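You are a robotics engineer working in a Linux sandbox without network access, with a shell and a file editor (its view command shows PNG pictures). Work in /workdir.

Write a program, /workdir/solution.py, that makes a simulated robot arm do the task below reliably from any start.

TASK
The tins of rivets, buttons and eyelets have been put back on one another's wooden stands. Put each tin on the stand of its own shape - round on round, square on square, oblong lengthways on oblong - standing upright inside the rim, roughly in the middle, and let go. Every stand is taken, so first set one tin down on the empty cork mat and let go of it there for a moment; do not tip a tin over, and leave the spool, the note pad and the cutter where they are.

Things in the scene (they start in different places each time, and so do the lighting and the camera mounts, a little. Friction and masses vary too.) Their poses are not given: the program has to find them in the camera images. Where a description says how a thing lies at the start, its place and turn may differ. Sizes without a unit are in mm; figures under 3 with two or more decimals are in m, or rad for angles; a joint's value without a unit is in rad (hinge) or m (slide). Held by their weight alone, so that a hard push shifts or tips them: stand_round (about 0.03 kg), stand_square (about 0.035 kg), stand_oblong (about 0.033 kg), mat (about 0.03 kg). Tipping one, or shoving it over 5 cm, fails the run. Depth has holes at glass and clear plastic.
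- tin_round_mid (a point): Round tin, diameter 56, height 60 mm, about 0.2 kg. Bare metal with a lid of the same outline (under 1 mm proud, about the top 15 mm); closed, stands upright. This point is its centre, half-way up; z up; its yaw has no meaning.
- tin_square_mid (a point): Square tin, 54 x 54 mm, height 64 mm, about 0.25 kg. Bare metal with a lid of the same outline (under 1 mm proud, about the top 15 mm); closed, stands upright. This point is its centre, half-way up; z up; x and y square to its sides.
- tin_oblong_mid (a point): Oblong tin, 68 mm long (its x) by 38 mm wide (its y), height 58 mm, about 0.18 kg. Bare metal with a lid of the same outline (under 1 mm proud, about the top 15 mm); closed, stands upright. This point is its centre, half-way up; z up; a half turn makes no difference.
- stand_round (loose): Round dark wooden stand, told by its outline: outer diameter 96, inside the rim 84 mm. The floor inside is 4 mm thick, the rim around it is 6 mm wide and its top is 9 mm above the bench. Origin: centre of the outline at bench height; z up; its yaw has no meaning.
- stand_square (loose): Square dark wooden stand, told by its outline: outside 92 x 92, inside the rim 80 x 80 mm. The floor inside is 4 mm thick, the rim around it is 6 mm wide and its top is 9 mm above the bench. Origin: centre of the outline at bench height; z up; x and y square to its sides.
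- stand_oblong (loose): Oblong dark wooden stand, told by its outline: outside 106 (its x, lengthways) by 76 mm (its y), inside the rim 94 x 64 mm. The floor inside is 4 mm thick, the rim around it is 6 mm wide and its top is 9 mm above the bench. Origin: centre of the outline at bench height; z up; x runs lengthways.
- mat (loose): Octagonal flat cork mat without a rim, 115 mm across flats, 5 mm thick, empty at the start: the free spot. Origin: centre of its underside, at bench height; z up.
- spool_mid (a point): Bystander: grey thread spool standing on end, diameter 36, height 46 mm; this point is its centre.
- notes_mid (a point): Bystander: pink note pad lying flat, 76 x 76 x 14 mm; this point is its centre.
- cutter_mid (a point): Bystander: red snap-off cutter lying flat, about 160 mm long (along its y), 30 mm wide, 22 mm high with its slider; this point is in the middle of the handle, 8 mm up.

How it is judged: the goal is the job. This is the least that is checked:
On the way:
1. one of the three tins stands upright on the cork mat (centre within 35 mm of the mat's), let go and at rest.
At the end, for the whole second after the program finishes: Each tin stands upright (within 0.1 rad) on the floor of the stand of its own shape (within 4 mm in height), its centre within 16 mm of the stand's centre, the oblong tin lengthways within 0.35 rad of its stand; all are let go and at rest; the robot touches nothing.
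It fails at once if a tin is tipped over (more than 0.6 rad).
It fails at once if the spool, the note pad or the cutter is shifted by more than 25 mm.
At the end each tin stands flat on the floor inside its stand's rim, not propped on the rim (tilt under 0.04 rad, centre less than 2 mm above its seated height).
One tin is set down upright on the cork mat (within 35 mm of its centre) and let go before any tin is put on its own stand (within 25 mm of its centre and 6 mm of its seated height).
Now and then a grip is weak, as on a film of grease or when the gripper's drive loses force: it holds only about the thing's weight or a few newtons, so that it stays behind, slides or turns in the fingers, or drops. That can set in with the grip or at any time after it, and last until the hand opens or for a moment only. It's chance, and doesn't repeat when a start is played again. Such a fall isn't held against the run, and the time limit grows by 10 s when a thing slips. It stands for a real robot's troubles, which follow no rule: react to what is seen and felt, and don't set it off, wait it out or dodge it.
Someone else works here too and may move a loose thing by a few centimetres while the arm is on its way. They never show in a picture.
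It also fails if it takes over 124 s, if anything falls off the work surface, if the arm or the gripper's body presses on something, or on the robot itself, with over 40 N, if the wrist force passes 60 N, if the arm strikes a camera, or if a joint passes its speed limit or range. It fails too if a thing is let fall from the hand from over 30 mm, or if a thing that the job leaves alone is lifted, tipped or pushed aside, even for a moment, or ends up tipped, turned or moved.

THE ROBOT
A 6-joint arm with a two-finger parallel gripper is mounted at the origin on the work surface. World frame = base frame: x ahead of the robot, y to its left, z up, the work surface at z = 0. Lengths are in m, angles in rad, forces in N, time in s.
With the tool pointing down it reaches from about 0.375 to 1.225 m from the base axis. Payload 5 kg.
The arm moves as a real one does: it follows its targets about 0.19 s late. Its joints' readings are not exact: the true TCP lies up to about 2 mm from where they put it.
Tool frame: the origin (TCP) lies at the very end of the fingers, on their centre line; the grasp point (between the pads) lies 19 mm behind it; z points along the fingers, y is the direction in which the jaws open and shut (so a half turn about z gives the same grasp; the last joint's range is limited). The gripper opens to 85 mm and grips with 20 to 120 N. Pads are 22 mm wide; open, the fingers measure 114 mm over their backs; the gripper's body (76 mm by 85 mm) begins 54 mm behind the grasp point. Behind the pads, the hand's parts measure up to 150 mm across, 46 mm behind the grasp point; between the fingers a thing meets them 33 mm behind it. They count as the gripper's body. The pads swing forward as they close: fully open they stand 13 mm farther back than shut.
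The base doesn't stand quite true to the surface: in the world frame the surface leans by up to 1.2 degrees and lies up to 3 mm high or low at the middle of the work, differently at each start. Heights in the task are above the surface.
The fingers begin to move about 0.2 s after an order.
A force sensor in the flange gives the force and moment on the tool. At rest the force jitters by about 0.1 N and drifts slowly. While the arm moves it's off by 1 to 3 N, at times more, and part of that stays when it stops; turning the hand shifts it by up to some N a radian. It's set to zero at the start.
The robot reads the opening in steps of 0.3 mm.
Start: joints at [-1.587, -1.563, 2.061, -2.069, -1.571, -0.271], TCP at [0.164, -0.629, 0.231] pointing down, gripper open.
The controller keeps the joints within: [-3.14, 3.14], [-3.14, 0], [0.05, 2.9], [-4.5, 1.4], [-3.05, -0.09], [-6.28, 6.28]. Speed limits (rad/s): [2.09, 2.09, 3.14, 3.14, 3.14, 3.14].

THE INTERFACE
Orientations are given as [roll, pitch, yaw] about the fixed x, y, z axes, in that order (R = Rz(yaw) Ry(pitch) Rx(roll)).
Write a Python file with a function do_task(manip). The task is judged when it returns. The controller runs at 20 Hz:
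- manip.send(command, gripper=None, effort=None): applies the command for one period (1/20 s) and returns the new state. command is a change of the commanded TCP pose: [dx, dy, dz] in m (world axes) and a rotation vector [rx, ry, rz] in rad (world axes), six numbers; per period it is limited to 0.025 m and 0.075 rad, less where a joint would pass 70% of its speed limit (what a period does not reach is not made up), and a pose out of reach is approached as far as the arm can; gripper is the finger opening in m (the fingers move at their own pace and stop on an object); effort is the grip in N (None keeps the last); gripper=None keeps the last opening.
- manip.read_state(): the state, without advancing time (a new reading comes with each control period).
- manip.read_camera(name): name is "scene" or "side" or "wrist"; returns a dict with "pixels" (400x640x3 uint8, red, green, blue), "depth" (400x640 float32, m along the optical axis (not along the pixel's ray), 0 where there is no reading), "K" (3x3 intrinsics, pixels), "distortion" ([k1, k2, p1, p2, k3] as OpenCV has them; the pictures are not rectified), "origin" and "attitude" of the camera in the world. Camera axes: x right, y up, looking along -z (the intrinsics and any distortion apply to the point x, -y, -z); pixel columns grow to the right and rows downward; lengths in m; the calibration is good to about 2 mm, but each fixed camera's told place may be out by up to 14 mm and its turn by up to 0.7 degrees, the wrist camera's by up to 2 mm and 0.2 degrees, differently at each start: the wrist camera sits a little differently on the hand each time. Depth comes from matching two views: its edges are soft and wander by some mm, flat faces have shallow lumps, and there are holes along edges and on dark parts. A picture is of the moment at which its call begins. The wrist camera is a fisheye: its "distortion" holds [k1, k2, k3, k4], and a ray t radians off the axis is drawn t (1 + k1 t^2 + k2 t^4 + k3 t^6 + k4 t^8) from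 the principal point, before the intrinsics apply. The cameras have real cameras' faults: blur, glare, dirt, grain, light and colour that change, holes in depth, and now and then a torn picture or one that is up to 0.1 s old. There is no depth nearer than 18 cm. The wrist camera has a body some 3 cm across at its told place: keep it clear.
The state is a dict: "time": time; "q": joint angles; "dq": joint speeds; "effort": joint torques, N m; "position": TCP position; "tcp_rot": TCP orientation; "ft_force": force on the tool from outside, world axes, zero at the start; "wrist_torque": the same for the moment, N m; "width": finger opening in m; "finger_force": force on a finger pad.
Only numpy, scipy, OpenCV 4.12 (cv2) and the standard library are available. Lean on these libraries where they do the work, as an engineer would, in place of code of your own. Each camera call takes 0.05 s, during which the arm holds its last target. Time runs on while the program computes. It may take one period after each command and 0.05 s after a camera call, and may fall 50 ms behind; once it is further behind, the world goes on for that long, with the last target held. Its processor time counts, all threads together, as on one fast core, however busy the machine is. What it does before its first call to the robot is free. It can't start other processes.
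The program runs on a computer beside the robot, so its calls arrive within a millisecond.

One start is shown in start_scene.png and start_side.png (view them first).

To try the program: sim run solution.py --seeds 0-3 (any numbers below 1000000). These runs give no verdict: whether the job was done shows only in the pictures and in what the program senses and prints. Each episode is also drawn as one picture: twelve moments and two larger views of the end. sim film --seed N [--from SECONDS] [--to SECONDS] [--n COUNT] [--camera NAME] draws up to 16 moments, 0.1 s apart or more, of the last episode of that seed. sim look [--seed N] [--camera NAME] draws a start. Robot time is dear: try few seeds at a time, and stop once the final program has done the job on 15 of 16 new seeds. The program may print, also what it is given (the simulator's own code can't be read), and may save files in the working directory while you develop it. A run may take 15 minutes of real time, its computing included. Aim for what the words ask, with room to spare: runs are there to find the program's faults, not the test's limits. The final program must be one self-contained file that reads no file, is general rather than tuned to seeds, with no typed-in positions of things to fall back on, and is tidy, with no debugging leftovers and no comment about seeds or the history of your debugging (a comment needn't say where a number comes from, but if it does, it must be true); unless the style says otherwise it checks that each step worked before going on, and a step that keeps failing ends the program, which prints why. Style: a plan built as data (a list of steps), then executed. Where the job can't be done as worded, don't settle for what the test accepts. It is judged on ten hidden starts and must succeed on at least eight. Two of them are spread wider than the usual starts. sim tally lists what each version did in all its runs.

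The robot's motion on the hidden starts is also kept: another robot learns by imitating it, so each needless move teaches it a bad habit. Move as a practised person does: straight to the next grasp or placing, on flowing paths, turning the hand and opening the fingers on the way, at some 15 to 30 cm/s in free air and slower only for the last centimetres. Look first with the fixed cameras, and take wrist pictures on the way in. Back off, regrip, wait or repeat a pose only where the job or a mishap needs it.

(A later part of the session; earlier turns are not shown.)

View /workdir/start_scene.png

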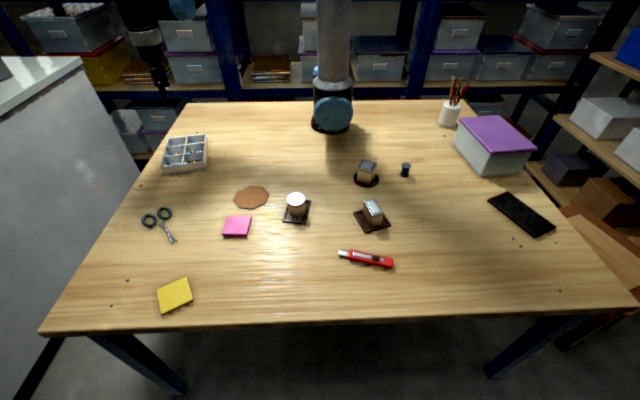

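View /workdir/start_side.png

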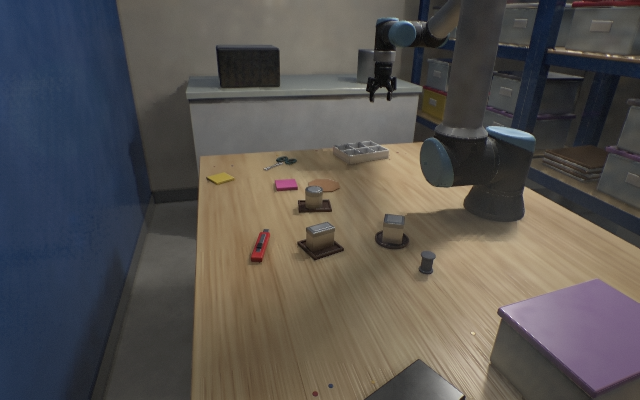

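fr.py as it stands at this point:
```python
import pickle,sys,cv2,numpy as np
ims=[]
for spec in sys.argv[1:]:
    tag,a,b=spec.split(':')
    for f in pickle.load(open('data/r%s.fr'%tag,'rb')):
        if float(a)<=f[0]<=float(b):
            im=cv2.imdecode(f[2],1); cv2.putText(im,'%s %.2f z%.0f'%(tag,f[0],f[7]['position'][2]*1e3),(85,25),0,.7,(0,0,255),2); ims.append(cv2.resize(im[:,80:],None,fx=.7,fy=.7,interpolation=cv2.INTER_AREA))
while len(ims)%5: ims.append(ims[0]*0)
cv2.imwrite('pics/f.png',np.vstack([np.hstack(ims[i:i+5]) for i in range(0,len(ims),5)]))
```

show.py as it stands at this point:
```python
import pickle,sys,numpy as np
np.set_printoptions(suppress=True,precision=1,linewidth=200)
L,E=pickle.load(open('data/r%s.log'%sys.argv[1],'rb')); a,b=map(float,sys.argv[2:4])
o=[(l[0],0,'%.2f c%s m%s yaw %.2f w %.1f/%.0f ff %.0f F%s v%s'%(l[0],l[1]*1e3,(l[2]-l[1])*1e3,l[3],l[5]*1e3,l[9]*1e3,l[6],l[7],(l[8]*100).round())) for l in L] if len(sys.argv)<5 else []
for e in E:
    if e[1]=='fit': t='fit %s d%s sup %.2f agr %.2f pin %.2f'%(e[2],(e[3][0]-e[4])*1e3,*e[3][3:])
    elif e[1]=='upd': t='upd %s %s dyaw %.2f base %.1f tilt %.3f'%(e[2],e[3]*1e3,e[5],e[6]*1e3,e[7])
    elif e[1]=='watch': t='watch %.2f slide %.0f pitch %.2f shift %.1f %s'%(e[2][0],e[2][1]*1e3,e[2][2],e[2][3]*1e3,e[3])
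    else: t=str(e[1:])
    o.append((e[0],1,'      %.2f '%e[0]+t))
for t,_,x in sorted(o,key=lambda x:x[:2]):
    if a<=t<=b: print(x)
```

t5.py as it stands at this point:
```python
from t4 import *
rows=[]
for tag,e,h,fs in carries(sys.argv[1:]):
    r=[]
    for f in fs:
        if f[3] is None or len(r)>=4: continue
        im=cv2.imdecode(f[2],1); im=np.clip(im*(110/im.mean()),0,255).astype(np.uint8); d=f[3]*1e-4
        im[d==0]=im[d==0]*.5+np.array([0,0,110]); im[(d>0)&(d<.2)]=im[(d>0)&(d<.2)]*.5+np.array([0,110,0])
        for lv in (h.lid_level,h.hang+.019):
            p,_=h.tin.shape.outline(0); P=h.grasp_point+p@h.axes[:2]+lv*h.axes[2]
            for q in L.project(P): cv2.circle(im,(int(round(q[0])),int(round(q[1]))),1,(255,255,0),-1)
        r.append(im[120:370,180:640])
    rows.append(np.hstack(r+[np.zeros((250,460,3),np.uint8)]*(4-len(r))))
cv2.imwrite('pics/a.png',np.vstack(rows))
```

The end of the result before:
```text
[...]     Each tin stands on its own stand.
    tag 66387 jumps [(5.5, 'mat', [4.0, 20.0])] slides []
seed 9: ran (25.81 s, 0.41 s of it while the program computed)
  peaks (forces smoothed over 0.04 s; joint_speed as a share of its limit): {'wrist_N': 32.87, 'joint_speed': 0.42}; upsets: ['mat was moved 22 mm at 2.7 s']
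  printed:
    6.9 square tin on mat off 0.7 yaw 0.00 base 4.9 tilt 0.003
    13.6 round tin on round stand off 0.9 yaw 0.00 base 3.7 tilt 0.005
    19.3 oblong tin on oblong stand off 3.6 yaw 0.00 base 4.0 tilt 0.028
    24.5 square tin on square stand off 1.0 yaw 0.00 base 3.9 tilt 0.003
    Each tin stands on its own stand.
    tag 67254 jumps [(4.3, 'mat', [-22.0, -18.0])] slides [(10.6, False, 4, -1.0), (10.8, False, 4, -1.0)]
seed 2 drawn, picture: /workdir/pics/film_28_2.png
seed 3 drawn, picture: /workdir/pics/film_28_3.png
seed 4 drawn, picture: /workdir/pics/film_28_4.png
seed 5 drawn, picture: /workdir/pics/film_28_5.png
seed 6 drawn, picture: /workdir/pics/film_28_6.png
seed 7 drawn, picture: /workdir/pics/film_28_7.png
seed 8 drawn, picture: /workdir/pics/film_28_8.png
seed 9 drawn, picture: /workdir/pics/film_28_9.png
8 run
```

```bash
cd /workdir; cat > an.py <<'E'
import pickle,sys,numpy as np,cv2
np.set_printoptions(suppress=True,precision=1,linewidth=200)
ims=[]
for tag in sys.argv[1:]:
    L,E=pickle.load(open('data/r%s.log'%tag,'rb'))
    t=np.array([l[0] for l in L]); C=np.array([l[1] for l in L]); M=np.array([l[2] for l in L]); F=np.array([l[7] for l in L]); Y=np.array([l[4] for l in L])
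    o=[];hang=0
    for e in E:
        if e[1:3]==('done','pick'): hang=e[4]; i=np.searchsorted(t,e[0]); o.append('[grip %.0f]'%np.linalg.norm(F[i-3:i+3]-F[i-8],axis=1).max())
        if e[1]=='halt':
            i=np.searchsorted(t,e[0]-1e-6); o.append('%.1f: base %.1f v %.0f F %s xy %s'%(e[0],(M[i-1,2]-hang)*1e3,(M[i-3,2]-M[i-2,2])/(t[i-2]-t[i-3])*1e3,F[i-2:i+3,2].round(),(F[i,:2]-F[i-4,:2]).round()))
    print(tag,'\n   '+'\n   '.join(' '.join(o[i:i+2]) for i in range(0,len(o),2)))
    im=np.full((220,1800,3),255,np.uint8); X=t*55
    sp=np.r_[0,np.linalg.norm(np.diff(M[:,:2],axis=0),axis=1)/np.diff(t)]; yr=np.r_[0,abs(np.diff(np.unwrap(Y)))/np.diff(t)]
    for y,c in((M[:,2]*1000,(255,0,0)),(sp*500,(0,0,255)),(yr*100,(0,160,0)),(np.array([l[5] for l in L])*500,(150,150,150))): cv2.polylines(im,[np.c_[X,215-y].astype(np.int32)],False,c,1,cv2.LINE_AA)
    cv2.putText(im,tag,(1700,20),0,.6,(0,0,0)); ims.append(im)
cv2.imwrite('pics/a.png',np.vstack(ims))
E
python3 an.py 69095 70339 69477 69460 69749 67633 66387 67254
```

View /workdir/pics/a.png

View /workdir/pics/film_28_6.png

```text
69095 
   [grip 12] 7.1: base 5.0 v 11 F [-2. 23. 34. 31.  7.] xy [-9.  6.]
   [grip 7] 14.0: base 3.9 v 11 F [-2. 16. 27. 23.  4.] xy [-7.  2.]
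   [grip 9] 20.0: base 3.8 v 11 F [-2. 12. 19. 17.  3.] xy [-4.  2.]
   [grip 14] 25.9: base 4.0 v 11 F [-1. 11. 21. 19.  5.] xy [-5. -1.]
70339 
   [grip 14] 6.8: base 5.4 v 11 F [-1. 19. 36. 33.  6.] xy [-9.  9.]
   [grip 11] 13.3: base 4.0 v 11 F [-4. 19. 31. 28.  5.] xy [-9.  3.]
   [grip 15] 19.9: base 4.1 v 11 F [-2. 14. 24. 22.  5.] xy [-7.  3.]
   [grip 16] 25.9: base 4.1 v 11 F [-2. 14. 23. 19.  3.] xy [-6. -0.]
69477 
   [grip 10] 7.0: base 5.3 v 11 F [-1. 14. 25. 23.  5.] xy [-6.  3.]
   [grip 13] 12.2: base 4.3 v 11 F [-2. 16. 24. 19.  4.] xy [-4.  1.]
   [grip 9] 18.6: base 4.2 v 11 F [-1.  9. 21. 19.  4.] xy [-4.  3.]
   [grip 10] 25.9: base 4.1 v 11 F [-1.  6. 18. 18.  5.] xy [-3. -1.]
69460 
   [grip 7] 7.4: base 4.7 v 11 F [-1. 19. 39. 38. 13.] xy [-14.  -0.]
   [grip 11] 14.9: base 4.0 v 11 F [-1. 14. 24. 21.  6.] xy [-4.  3.]
   [grip 10] 20.9: base 4.0 v 11 F [-2. 19. 27. 23.  6.] xy [-6.  2.]
   [grip 17] 26.1: base 4.0 v 11 F [-1. 13. 20. 18.  4.] xy [-5. -0.]
69749 
   [grip 12] 7.1: base 4.8 v 11 F [-1. 29. 45. 41. 12.] xy [-12.  14.]
   [grip 14] 12.4: base 4.0 v 11 F [-3. 18. 26. 22.  5.] xy [-6.  1.]
   [grip 11] [grip 11]
   20.6: base 3.6 v 11 F [-0. 23. 38. 34.  7.] xy [-7.  5.] [grip 21]
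   26.5: base 3.8 v 11 F [-2. 17. 28. 25.  5.] xy [-8.  1.]
67633 
   [grip 9] 8.0: base 4.6 v 11 F [-2. 16. 30. 29. 10.] xy [-12.  -5.]
   [grip 10] 15.6: base 3.9 v 11 F [-1. 10. 22. 20.  4.] xy [-5.  2.]
   [grip 11] 20.8: base 3.9 v 11 F [-2.  7. 18. 17.  3.] xy [-4.  1.]
   [grip 20] 26.7: base 3.9 v 11 F [-1. 12. 21. 19.  3.] xy [-6.  1.]
66387 
   [grip 9] 7.0: base 5.0 v 11 F [-2. 29. 46. 42.  9.] xy [-8. 13.]
   [grip 13] 12.4: base 4.1 v 11 F [-1. 18. 26. 22.  6.] xy [-4.  2.]
   [grip 13] 17.6: base 3.9 v 11 F [-3. 10. 22. 21.  3.] xy [-6.  1.]
   [grip 15] 24.2: base 4.5 v 11 F [-1.  2. 16. 15.  3.] xy [-4.  1.]
67254 
   [grip 13] 5.7: base 5.0 v 11 F [-2. 13. 33. 30.  6.] xy [-10.   6.]
   [grip 14] 12.5: base 3.6 v 11 F [-2. 21. 33. 30.  6.] xy [-6.  7.]
   [grip 8] 18.2: base 3.9 v 11 F [-3. 18. 30. 26.  5.] xy [-8.  0.]
   [grip 20] 23.3: base 4.2 v 11 F [-3. 14. 18. 14.  2.] xy [-4.  2.]
```

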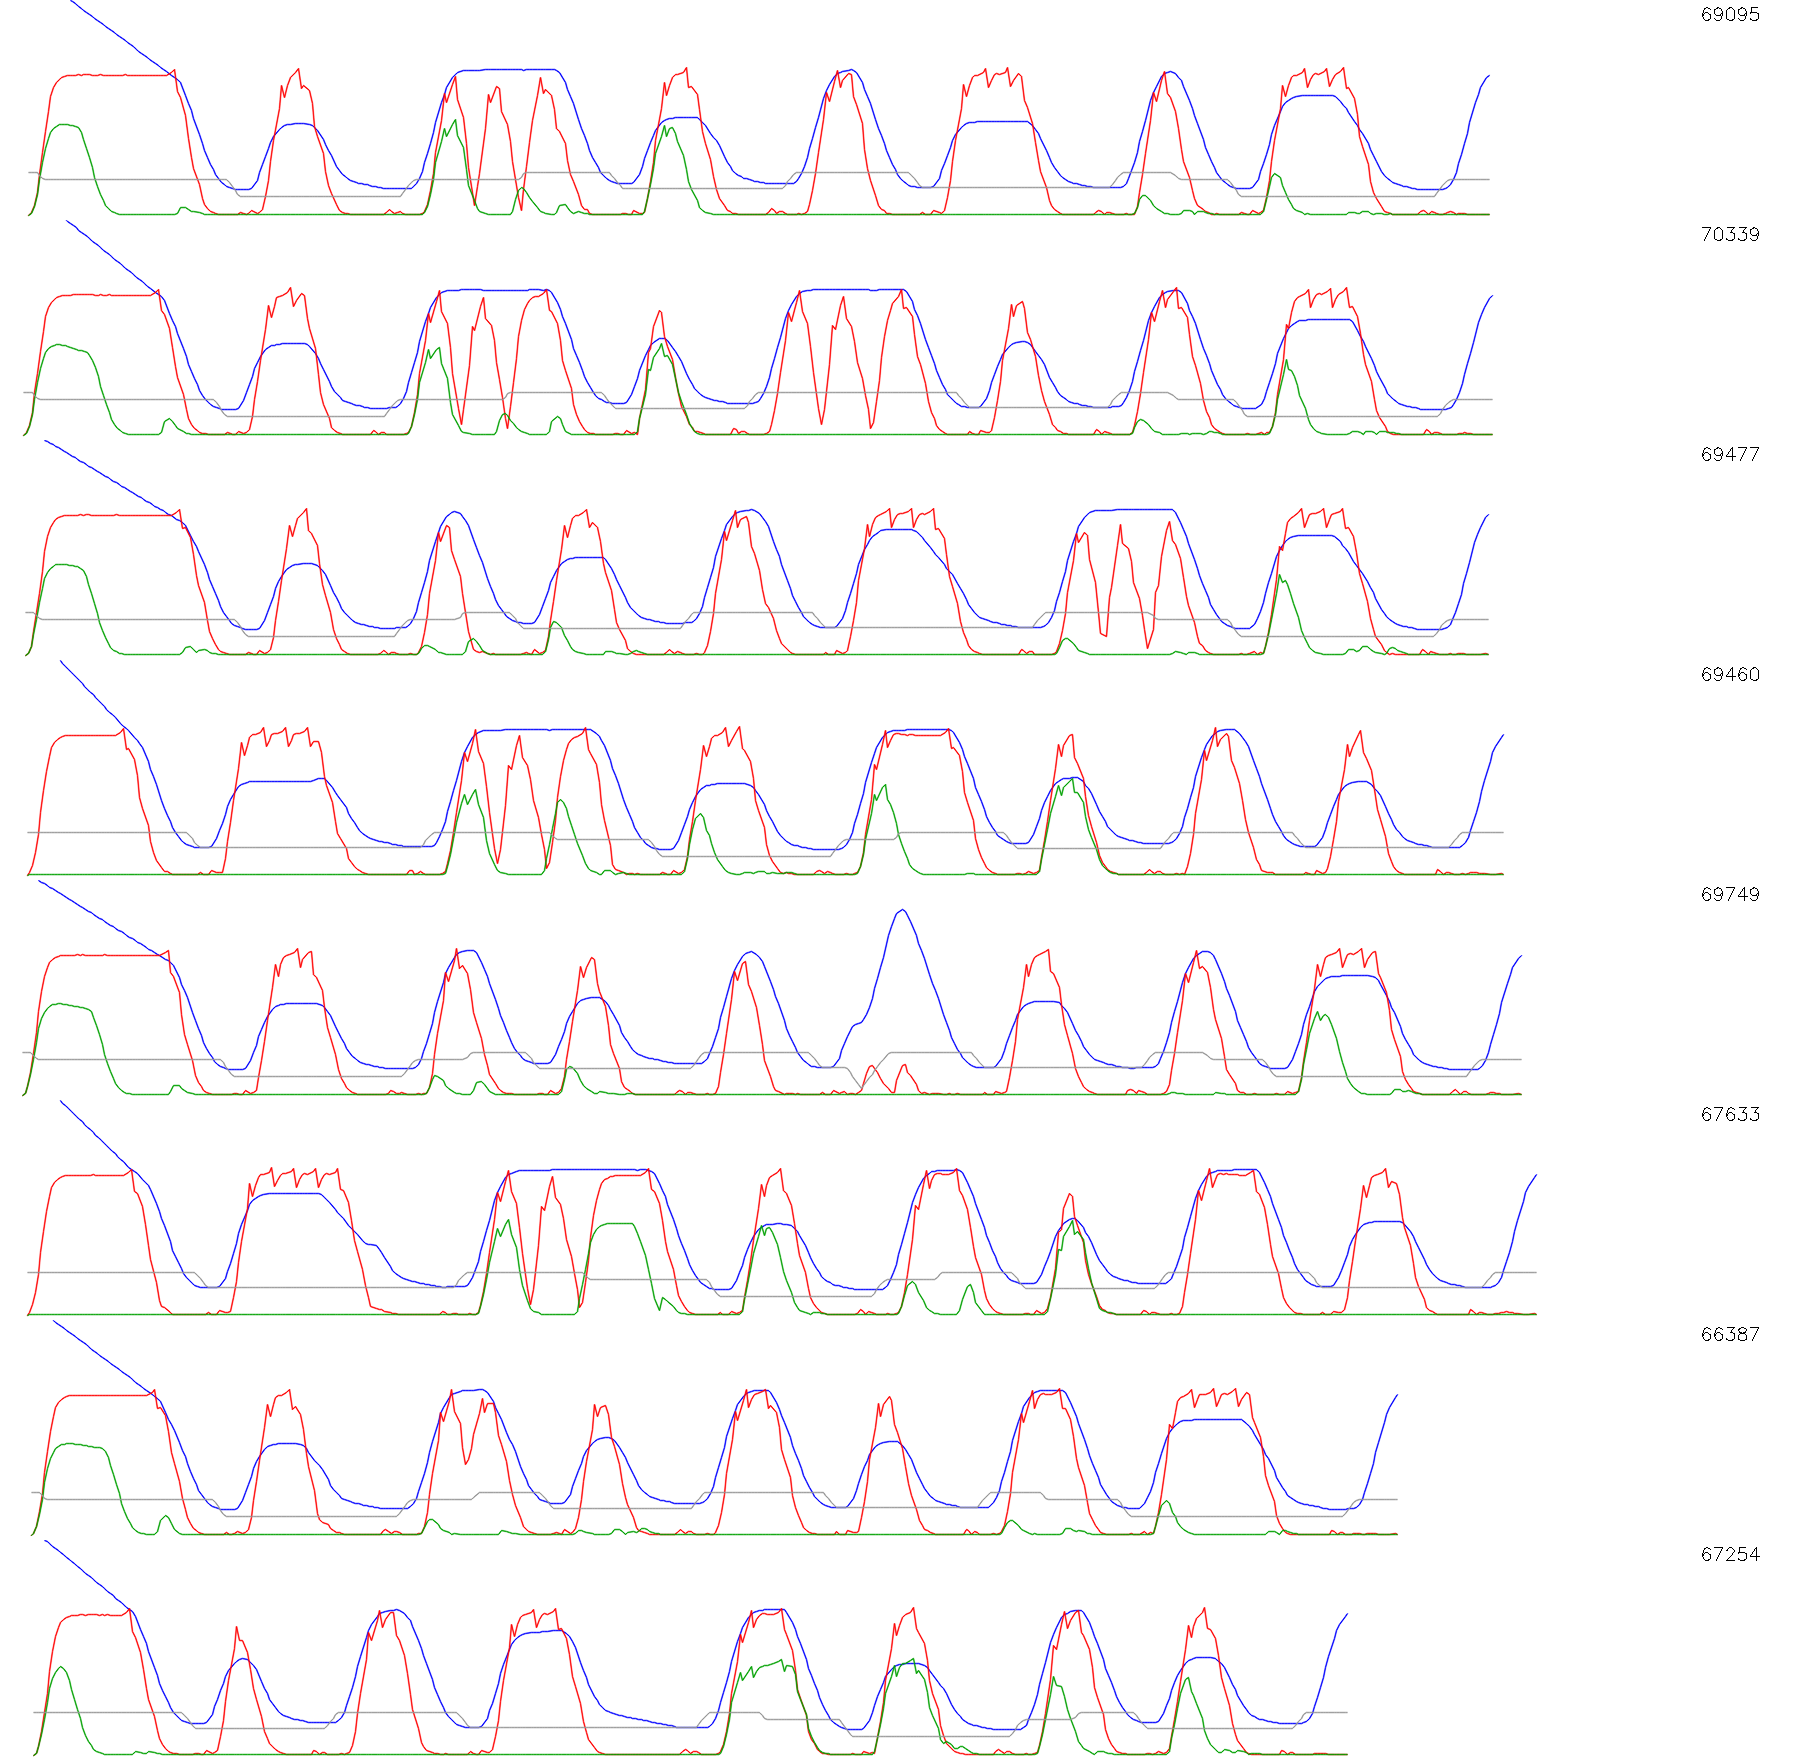

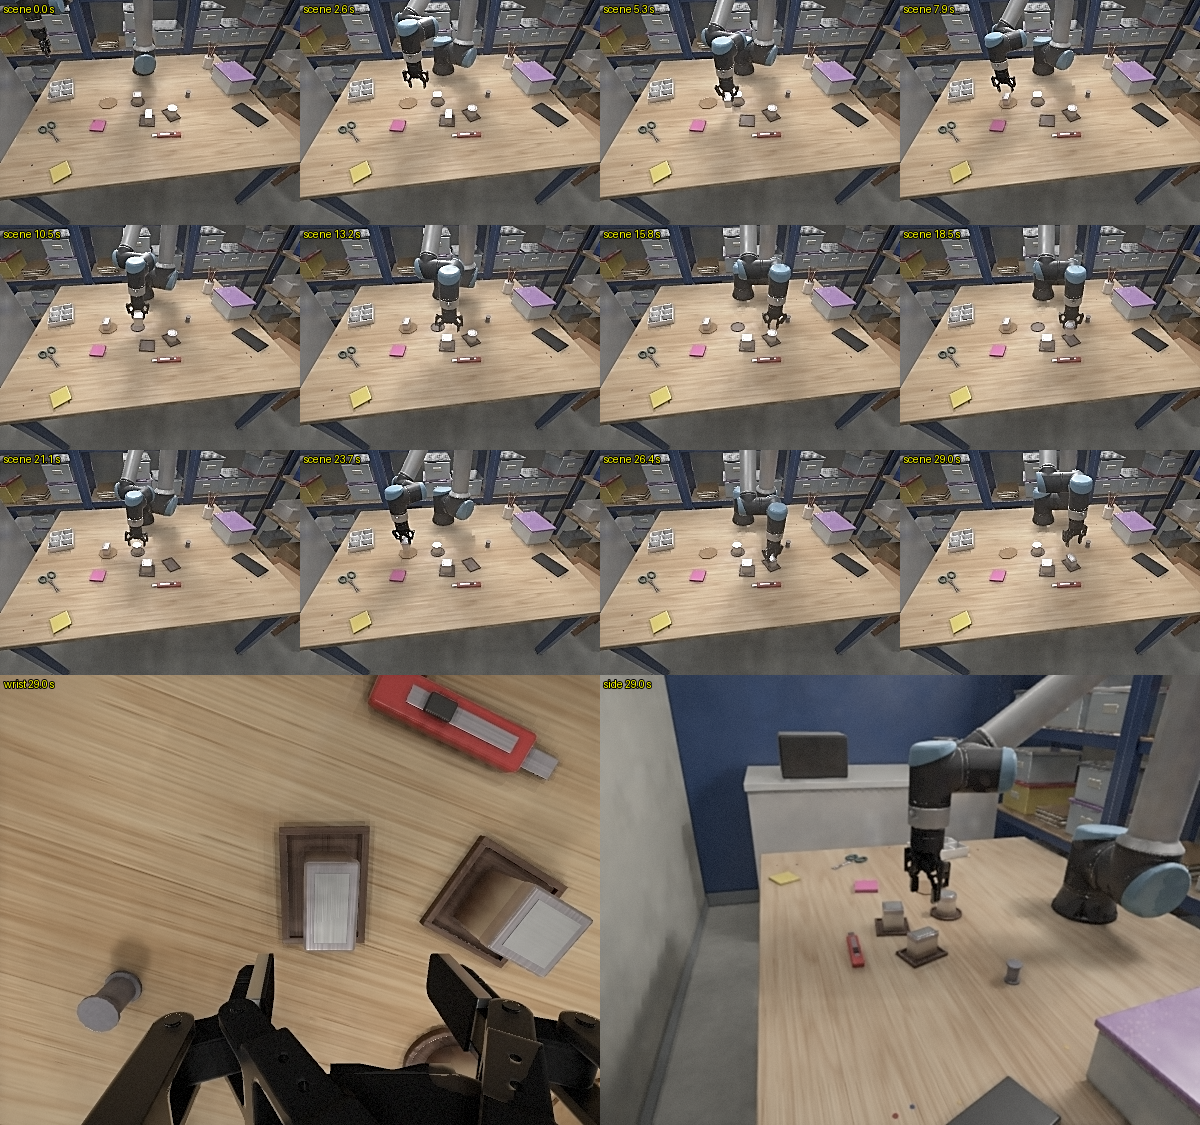

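```bash
cd /workdir; python3 show.py 69095 7.6 8.5; python3 show.py 70339 7.4 8.3 e;  python3 show.py 70339 14 14.9 e; python3 show.py 69477 19.2 20 e; python3 show.py 69460 8 8.8 e; python3 show.py 67633 8.6 9.5 e;python3 show.py 67254 18.6 19.4 e; echo; python3 show.py 69749 14.9 16.4; python3 show.py 67254 9 12 e | grep watch; python3 show.py 67633 5.5 7.5 e; python3 fr.py 69095:7.6:8.3 70339:7.4:8 70339:14:14.6 69477:19.2:19.8 69460:8:8.6 67633:8.6:9.3
```

View /workdir/pics/f.png

```text
7.62 c[ 482.6 -207.7   67.7] m[ -0.2   0.1 -31.5] yaw -0.49 w 70.1/70 ff 0 F[ 0.1  0.2 -1.5] v[ 0.  0. 22.]
7.67 c[ 485.  -207.5   78.7] m[ -2.6  -0.2 -35.3] yaw -0.48 w 70.1/70 ff 0 F[ 0.9 -0.1 -1.2] v[ 5.  1. 22.]
7.72 c[ 489.9 -207.    89.7] m[ -7.1  -0.7 -37.6] yaw -0.46 w 70.1/70 ff 0 F[-0.8 -0.3 -2.6] v[10.  1. 22.]
7.78 c[ 497.2 -206.2  100.7] m[-13.3  -1.5 -39. ] yaw -0.43 w 70.1/70 ff 0 F[-1.6  2.  -1.9] v[15.  2. 22.]
7.83 c[ 506.9 -205.2  111.7] m[-20.7  -2.3 -39.8] yaw -0.39 w 70.1/70 ff 0 F[-2.1 -0.9  0.6] v[19.  2. 22.]
7.88 c[ 518.9 -204.   120.7] m[-28.4  -3.3 -38.3] yaw -0.34 w 70.1/70 ff 0 F[-2.1 -0.5 -0.3] v[24.  2. 18.]
7.92 c[ 532.  -202.6  127.7] m[-35.4  -4.1 -34.8] yaw -0.29 w 70.1/70 ff 0 F[-2.6 -0.1  0.8] v[26.  3. 14.]
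8.03 c[ 552.7 -200.5  136.5] m[-37.3  -4.6 -24.1] yaw -0.23 w 70.1/70 ff 0 F[-3.   0.8  0.7] v[27.  3. 12.]
8.07 c[ 573.5 -198.3  141.8] m[-46.   -5.8 -21. ] yaw -0.16 w 70.1/70 ff 0 F[0.2 1.2 3. ] v[28.  3.  7.]
8.12 c[ 587.3 -196.9  143.5] m[-48.6  -6.1 -16. ] yaw -0.11 w 70.1/70 ff 0 F[-1.3  0.9  2.5] v[28.  3.  3.]
8.22 c[ 605.7 -195.   144.7] m[-40.9  -5.2  -7.7] yaw -0.04 w 70.1/70 ff 0 F[-2.1 -0.3  0.8] v[24.  3.  2.]
      8.22 fit oblong tin d[ 0.4 -2.5] sup 0.26 agr 0.70 pin 0.12
8.28 c[ 618.5 -193.6  145. ] m[-40.   -5.2  -4.7] yaw 0.00 w 70.1/70 ff 0 F[1.2 1.  0.9] v[17.  2.  0.]
8.32 c[ 624.7 -193.   145. ] m[-34.7  -4.6  -2.8] yaw 0.02 w 70.1/70 ff 0 F[-0.4  1.1  0.5] v[12.  1.  0.]
8.43 c[ 628.4 -192.6  145. ] m[-19.   -2.6  -0.8] yaw 0.03 w 70.1/70 ff 0 F[1.7 0.  0.2] v[5. 1. 0.]
      8.43 fit oblong tin d[ 1.6 -2.4] sup 0.10 agr 0.81 pin 0.05
8.47 c[ 626.7 -192.8  145. ] m[-10.2  -1.6  -0.5] yaw 0.03 w 70.1/70 ff 0 F[ 2.1 -0.   1.2] v[-2. -0.  0.]
      7.93 fit oblong tin d[-0.2  1.1] sup 0.41 agr 0.81 pin 0.20
      8.13 fit oblong tin d[0.2 1.9] sup 0.30 agr 0.79 pin 0.09
      14.48 fit square tin d[-1.4 -1. ] sup 0.38 agr 0.68 pin 0.18
      14.68 fit square tin d[2.5 2.8] sup 0.18 agr 0.61 pin 0.02
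      14.88 fit square tin d[0.9 3.2] sup 0.07 agr 0.68 pin 0.01
      19.72 fit round tin d[ 0.6 -1.3] sup 0.22 agr 0.81 pin 0.04
      19.92 fit round tin d[ 1.4 -2.5] sup 0.12 agr 0.81 pin 0.01
      8.59 fit round tin d[-1.1 -1.9] sup 0.25 agr 0.79 pin 0.06
      8.79 fit round tin d[-0.5 -2.3] sup 0.22 agr 0.80 pin 0.05
      9.19 fit round tin d[-1.  -1.6] sup 0.23 agr 0.72 pin 0.05
      9.39 fit round tin d[ -6. -36.] sup 0.00 agr 0.00 pin 0.00
      19.31 fit oblong tin d[-1.  -3.4] sup 0.52 agr 0.75 pin 0.25
      19.31 upd oblong tin [524.1 145.8] dyaw 0.01 base 4.0 tilt 0.028
      19.31 fit oblong stand d[-0.8 -0.1] sup 0.59 agr 0.93 pin 0.29
      19.31 upd oblong stand [523.2 149.4] dyaw 0.02 base 0.0 tilt 0.000
      19.31 ('done', 'check', 'oblong tin')

14.91 c[572.2 122.6  26.6] m[-0.  -0.   0.5] yaw -0.17 w 58.6/0 ff 0 F[-3.4 -0.1  0.8] v[-0. -0. -0.]
14.96 c[572.2 122.6  26.6] m[ 0.2 -0.   0.5] yaw -0.17 w 55.5/0 ff 21 F[-5.8  0.5  9.7] v[-0. -0. -0.]
15.01 c[572.2 122.6  26.6] m[ 0.3 -0.   0.5] yaw -0.17 w 55.5/0 ff 21 F[-5.7 -0.1 10.5] v[0. 0. 0.]
      15.01 ('done', 'pick', 'round tin', np.float64(0.023499821117199282), 0.05552)
15.06 c[572.2 122.6  29.8] m[ 0.4 -0.  -2.7] yaw -0.17 w 55.5/0 ff 21 F[-6.  -0.4 11.3] v[0. 0. 6.]
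15.11 c[572.2 122.6  36.1] m[ 0.3 -0.  -8.8] yaw -0.17 w 55.5/0 ff 21 F[-2.7 -0.1 -0. ] v[ 0.  0. 13.]
15.16 c[572.2 122.6  45.5] m[ -0.1  -0.  -17.4] yaw -0.17 w 55.5/0 ff 22 F[-3.   0.1 -2. ] v[ 0.  0. 19.]
15.26 c[572.2 122.6  62. ] m[ -0.4  -0.  -25.7] yaw -0.17 w 55.5/0 ff 10 F[-3.2  0.3 -4.6] v[ 0.  0. 22.]
15.31 c[572.2 122.6  71.4] m[ -0.2  -0.  -27.3] yaw -0.17 w 55.5/0 ff 6 F[-3.3 -1.7 -0.2] v[-0. -0. 13.]
15.36 c[572.2 122.6  74.6] m[  0.1  -0.  -23. ] yaw -0.17 w 55.5/0 ff 3 F[-3.7 -0.3 -0.3] v[-0. -0.  6.]
15.41 c[572.2 122.6  74.5] m[  0.2  -0.  -16. ] yaw -0.17 w 53.1/0 ff 0 F[-2.3  0.6  0.2] v[-0. -0. -0.]
15.46 c[572.2 122.6  71.4] m[ 0.4 -0.  -6.9] yaw -0.17 w 45.5/0 ff 0 F[-4.2 -0.8  0.7] v[-0. -0. -6.]
15.51 c[572.2 122.6  71.3] m[ 0.5 -0.  -2.9] yaw -0.17 w 37.8/85 ff 0 F[-3.2 -0.8  1.8] v[ 0.  0. -0.]
15.56 c[572.2 122.6  74.5] m[ 0.5 -0.  -4.3] yaw -0.17 w 29.8/85 ff 0 F[-3.5 -0.4  0.7] v[0. 0. 6.]
15.61 c[569.7 123.1  80.7] m[ 2.7 -0.4 -9.7] yaw -0.17 w 21.9/85 ff 0 F[-3.2 -0.4 -0.8] v[-5.  1. 13.]
15.66 c[564.9 123.9  90.2] m[  7.1  -1.2 -17.7] yaw -0.17 w 13.9/85 ff 0 F[-3.1  0.1 -0.6] v[-10.   2.  19.]
15.71 c[560.7 124.6 101.2] m[ 10.2  -1.8 -25.7] yaw -0.17 w 19.8/85 ff 0 F[-2.4  0.2 -1.7] v[-9.  1. 22.]
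15.76 c[557.5 125.2 112.2] m[ 11.2  -2.  -31.5] yaw -0.17 w 27.1/85 ff 0 F[-2.8 -0.9 -2. ] v[-6.  1. 22.]
15.81 c[555.4 125.6 123.2] m[ 10.5  -1.9 -35.2] yaw -0.17 w 34.4/85 ff 0 F[-2.1 -1.9 -1.3] v[-4.  1. 22.]
15.86 c[554.1 125.8 134.2] m[  8.9  -1.6 -37.5] yaw -0.17 w 42.0/85 ff 0 F[-2.9 -1.5 -1.2] v[-3.  0. 22.]
15.91 c[553.4 125.9 145.2] m[  7.   -1.2 -38.8] yaw -0.17 w 49.3/85 ff 0 F[-3.2 -0.6 -1.2] v[-1.  0. 22.]
15.96 c[553.1 126.  156.2] m[  5.1  -0.9 -39.5] yaw -0.17 w 56.9/85 ff 0 F[-3.9 -0.7 -0.1] v[-1.  0. 22.]
16.01 c[552.9 126.  167.1] m[  3.7  -0.6 -39.9] yaw -0.17 w 64.2/85 ff 0 F[-3.9 -0.5  0.4] v[-0.  0. 22.]
16.06 c[552.9 126.  176.2] m[  2.6  -0.4 -38.2] yaw -0.17 w 71.1/85 ff 0 F[-4.6 -0.   0.1] v[-0.  0. 18.]
16.16 c[552.8 126.  187.2] m[  1.4  -0.2 -28.1] yaw -0.17 w 84.0/85 ff 0 F[-4.5 -0.9  0.2] v[-0.  0. 15.]
      16.16 fit round tin d[-2.9 -1.5] sup 0.76 agr 0.76 pin 0.37
      16.16 upd round tin [570.6 121.3] dyaw 0.00 base 3.6 tilt 0.005
16.21 c[558.2 124.9 191.2] m[ -4.2   1.  -22.5] yaw -0.17 w 85.0/85 ff 0 F[-3.6 -1.7  2.2] v[ 7. -2.  5.]
16.26 c[562.8 123.9 190.7] m[ -8.5   1.9 -14.5] yaw -0.17 w 85.0/85 ff 0 F[-2.7 -0.9  0.4] v[ 9. -2. -1.]
16.31 c[566.2 123.1 187. ] m[-10.5   2.4  -5.3] yaw -0.17 w 85.0/85 ff 0 F[-4.5 -1.   0.1] v[ 7. -1. -7.]
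      9.26 watch 0.00 slide 0 pitch 0.00 shift 0.0 False
      9.66 watch 0.00 slide 2 pitch 0.00 shift -0.5 False
      10.06 watch 0.00 slide 0 pitch 0.00 shift -0.5 False
      10.31 watch 0.00 slide 0 pitch 0.00 shift 0.0 False
      10.56 watch 0.00 slide 4 pitch 0.00 shift -1.0 False
      10.81 watch 0.00 slide 4 pitch 0.00 shift -1.0 False
      5.69 watch 0.00 slide 2 pitch 0.00 shift -0.5 False
      6.09 watch 0.00 slide 2 pitch 0.00 shift -1.0 False
      6.09 fit mat d[ 50. -14.] sup 0.00 agr 0.07 pin 0.00
      6.34 watch 0.00 slide 2 pitch 0.00 shift -0.5 False
      6.34 fit mat d[-2.5 -5.3] sup 0.10 agr 0.66 pin 0.01
      6.59 watch 0.00 slide 0 pitch 0.00 shift -0.5 False
      6.59 fit mat d[-3.5 -5.2] sup 0.59 agr 0.97 pin 0.26
      6.59 upd mat [496.3 320.3] dyaw 0.03 base 0.0 tilt 0.000
      6.84 watch 0.00 slide 2 pitch 0.00 shift -0.5 False
      6.84 fit mat d[ 0.1 -0.2] sup 0.63 agr 0.97 pin 0.26
      6.84 upd mat [496.4 320.1] dyaw -0.01 base 0.0 tilt 0.000
      7.09 watch 0.00 slide 2 pitch 0.00 shift -1.0 False
      7.09 fit mat d[ 0.1 -0. ] sup 0.59 agr 0.98 pin 0.26
      7.09 upd mat [496.5 320.2] dyaw 0.01 base 0.0 tilt 0.000
```

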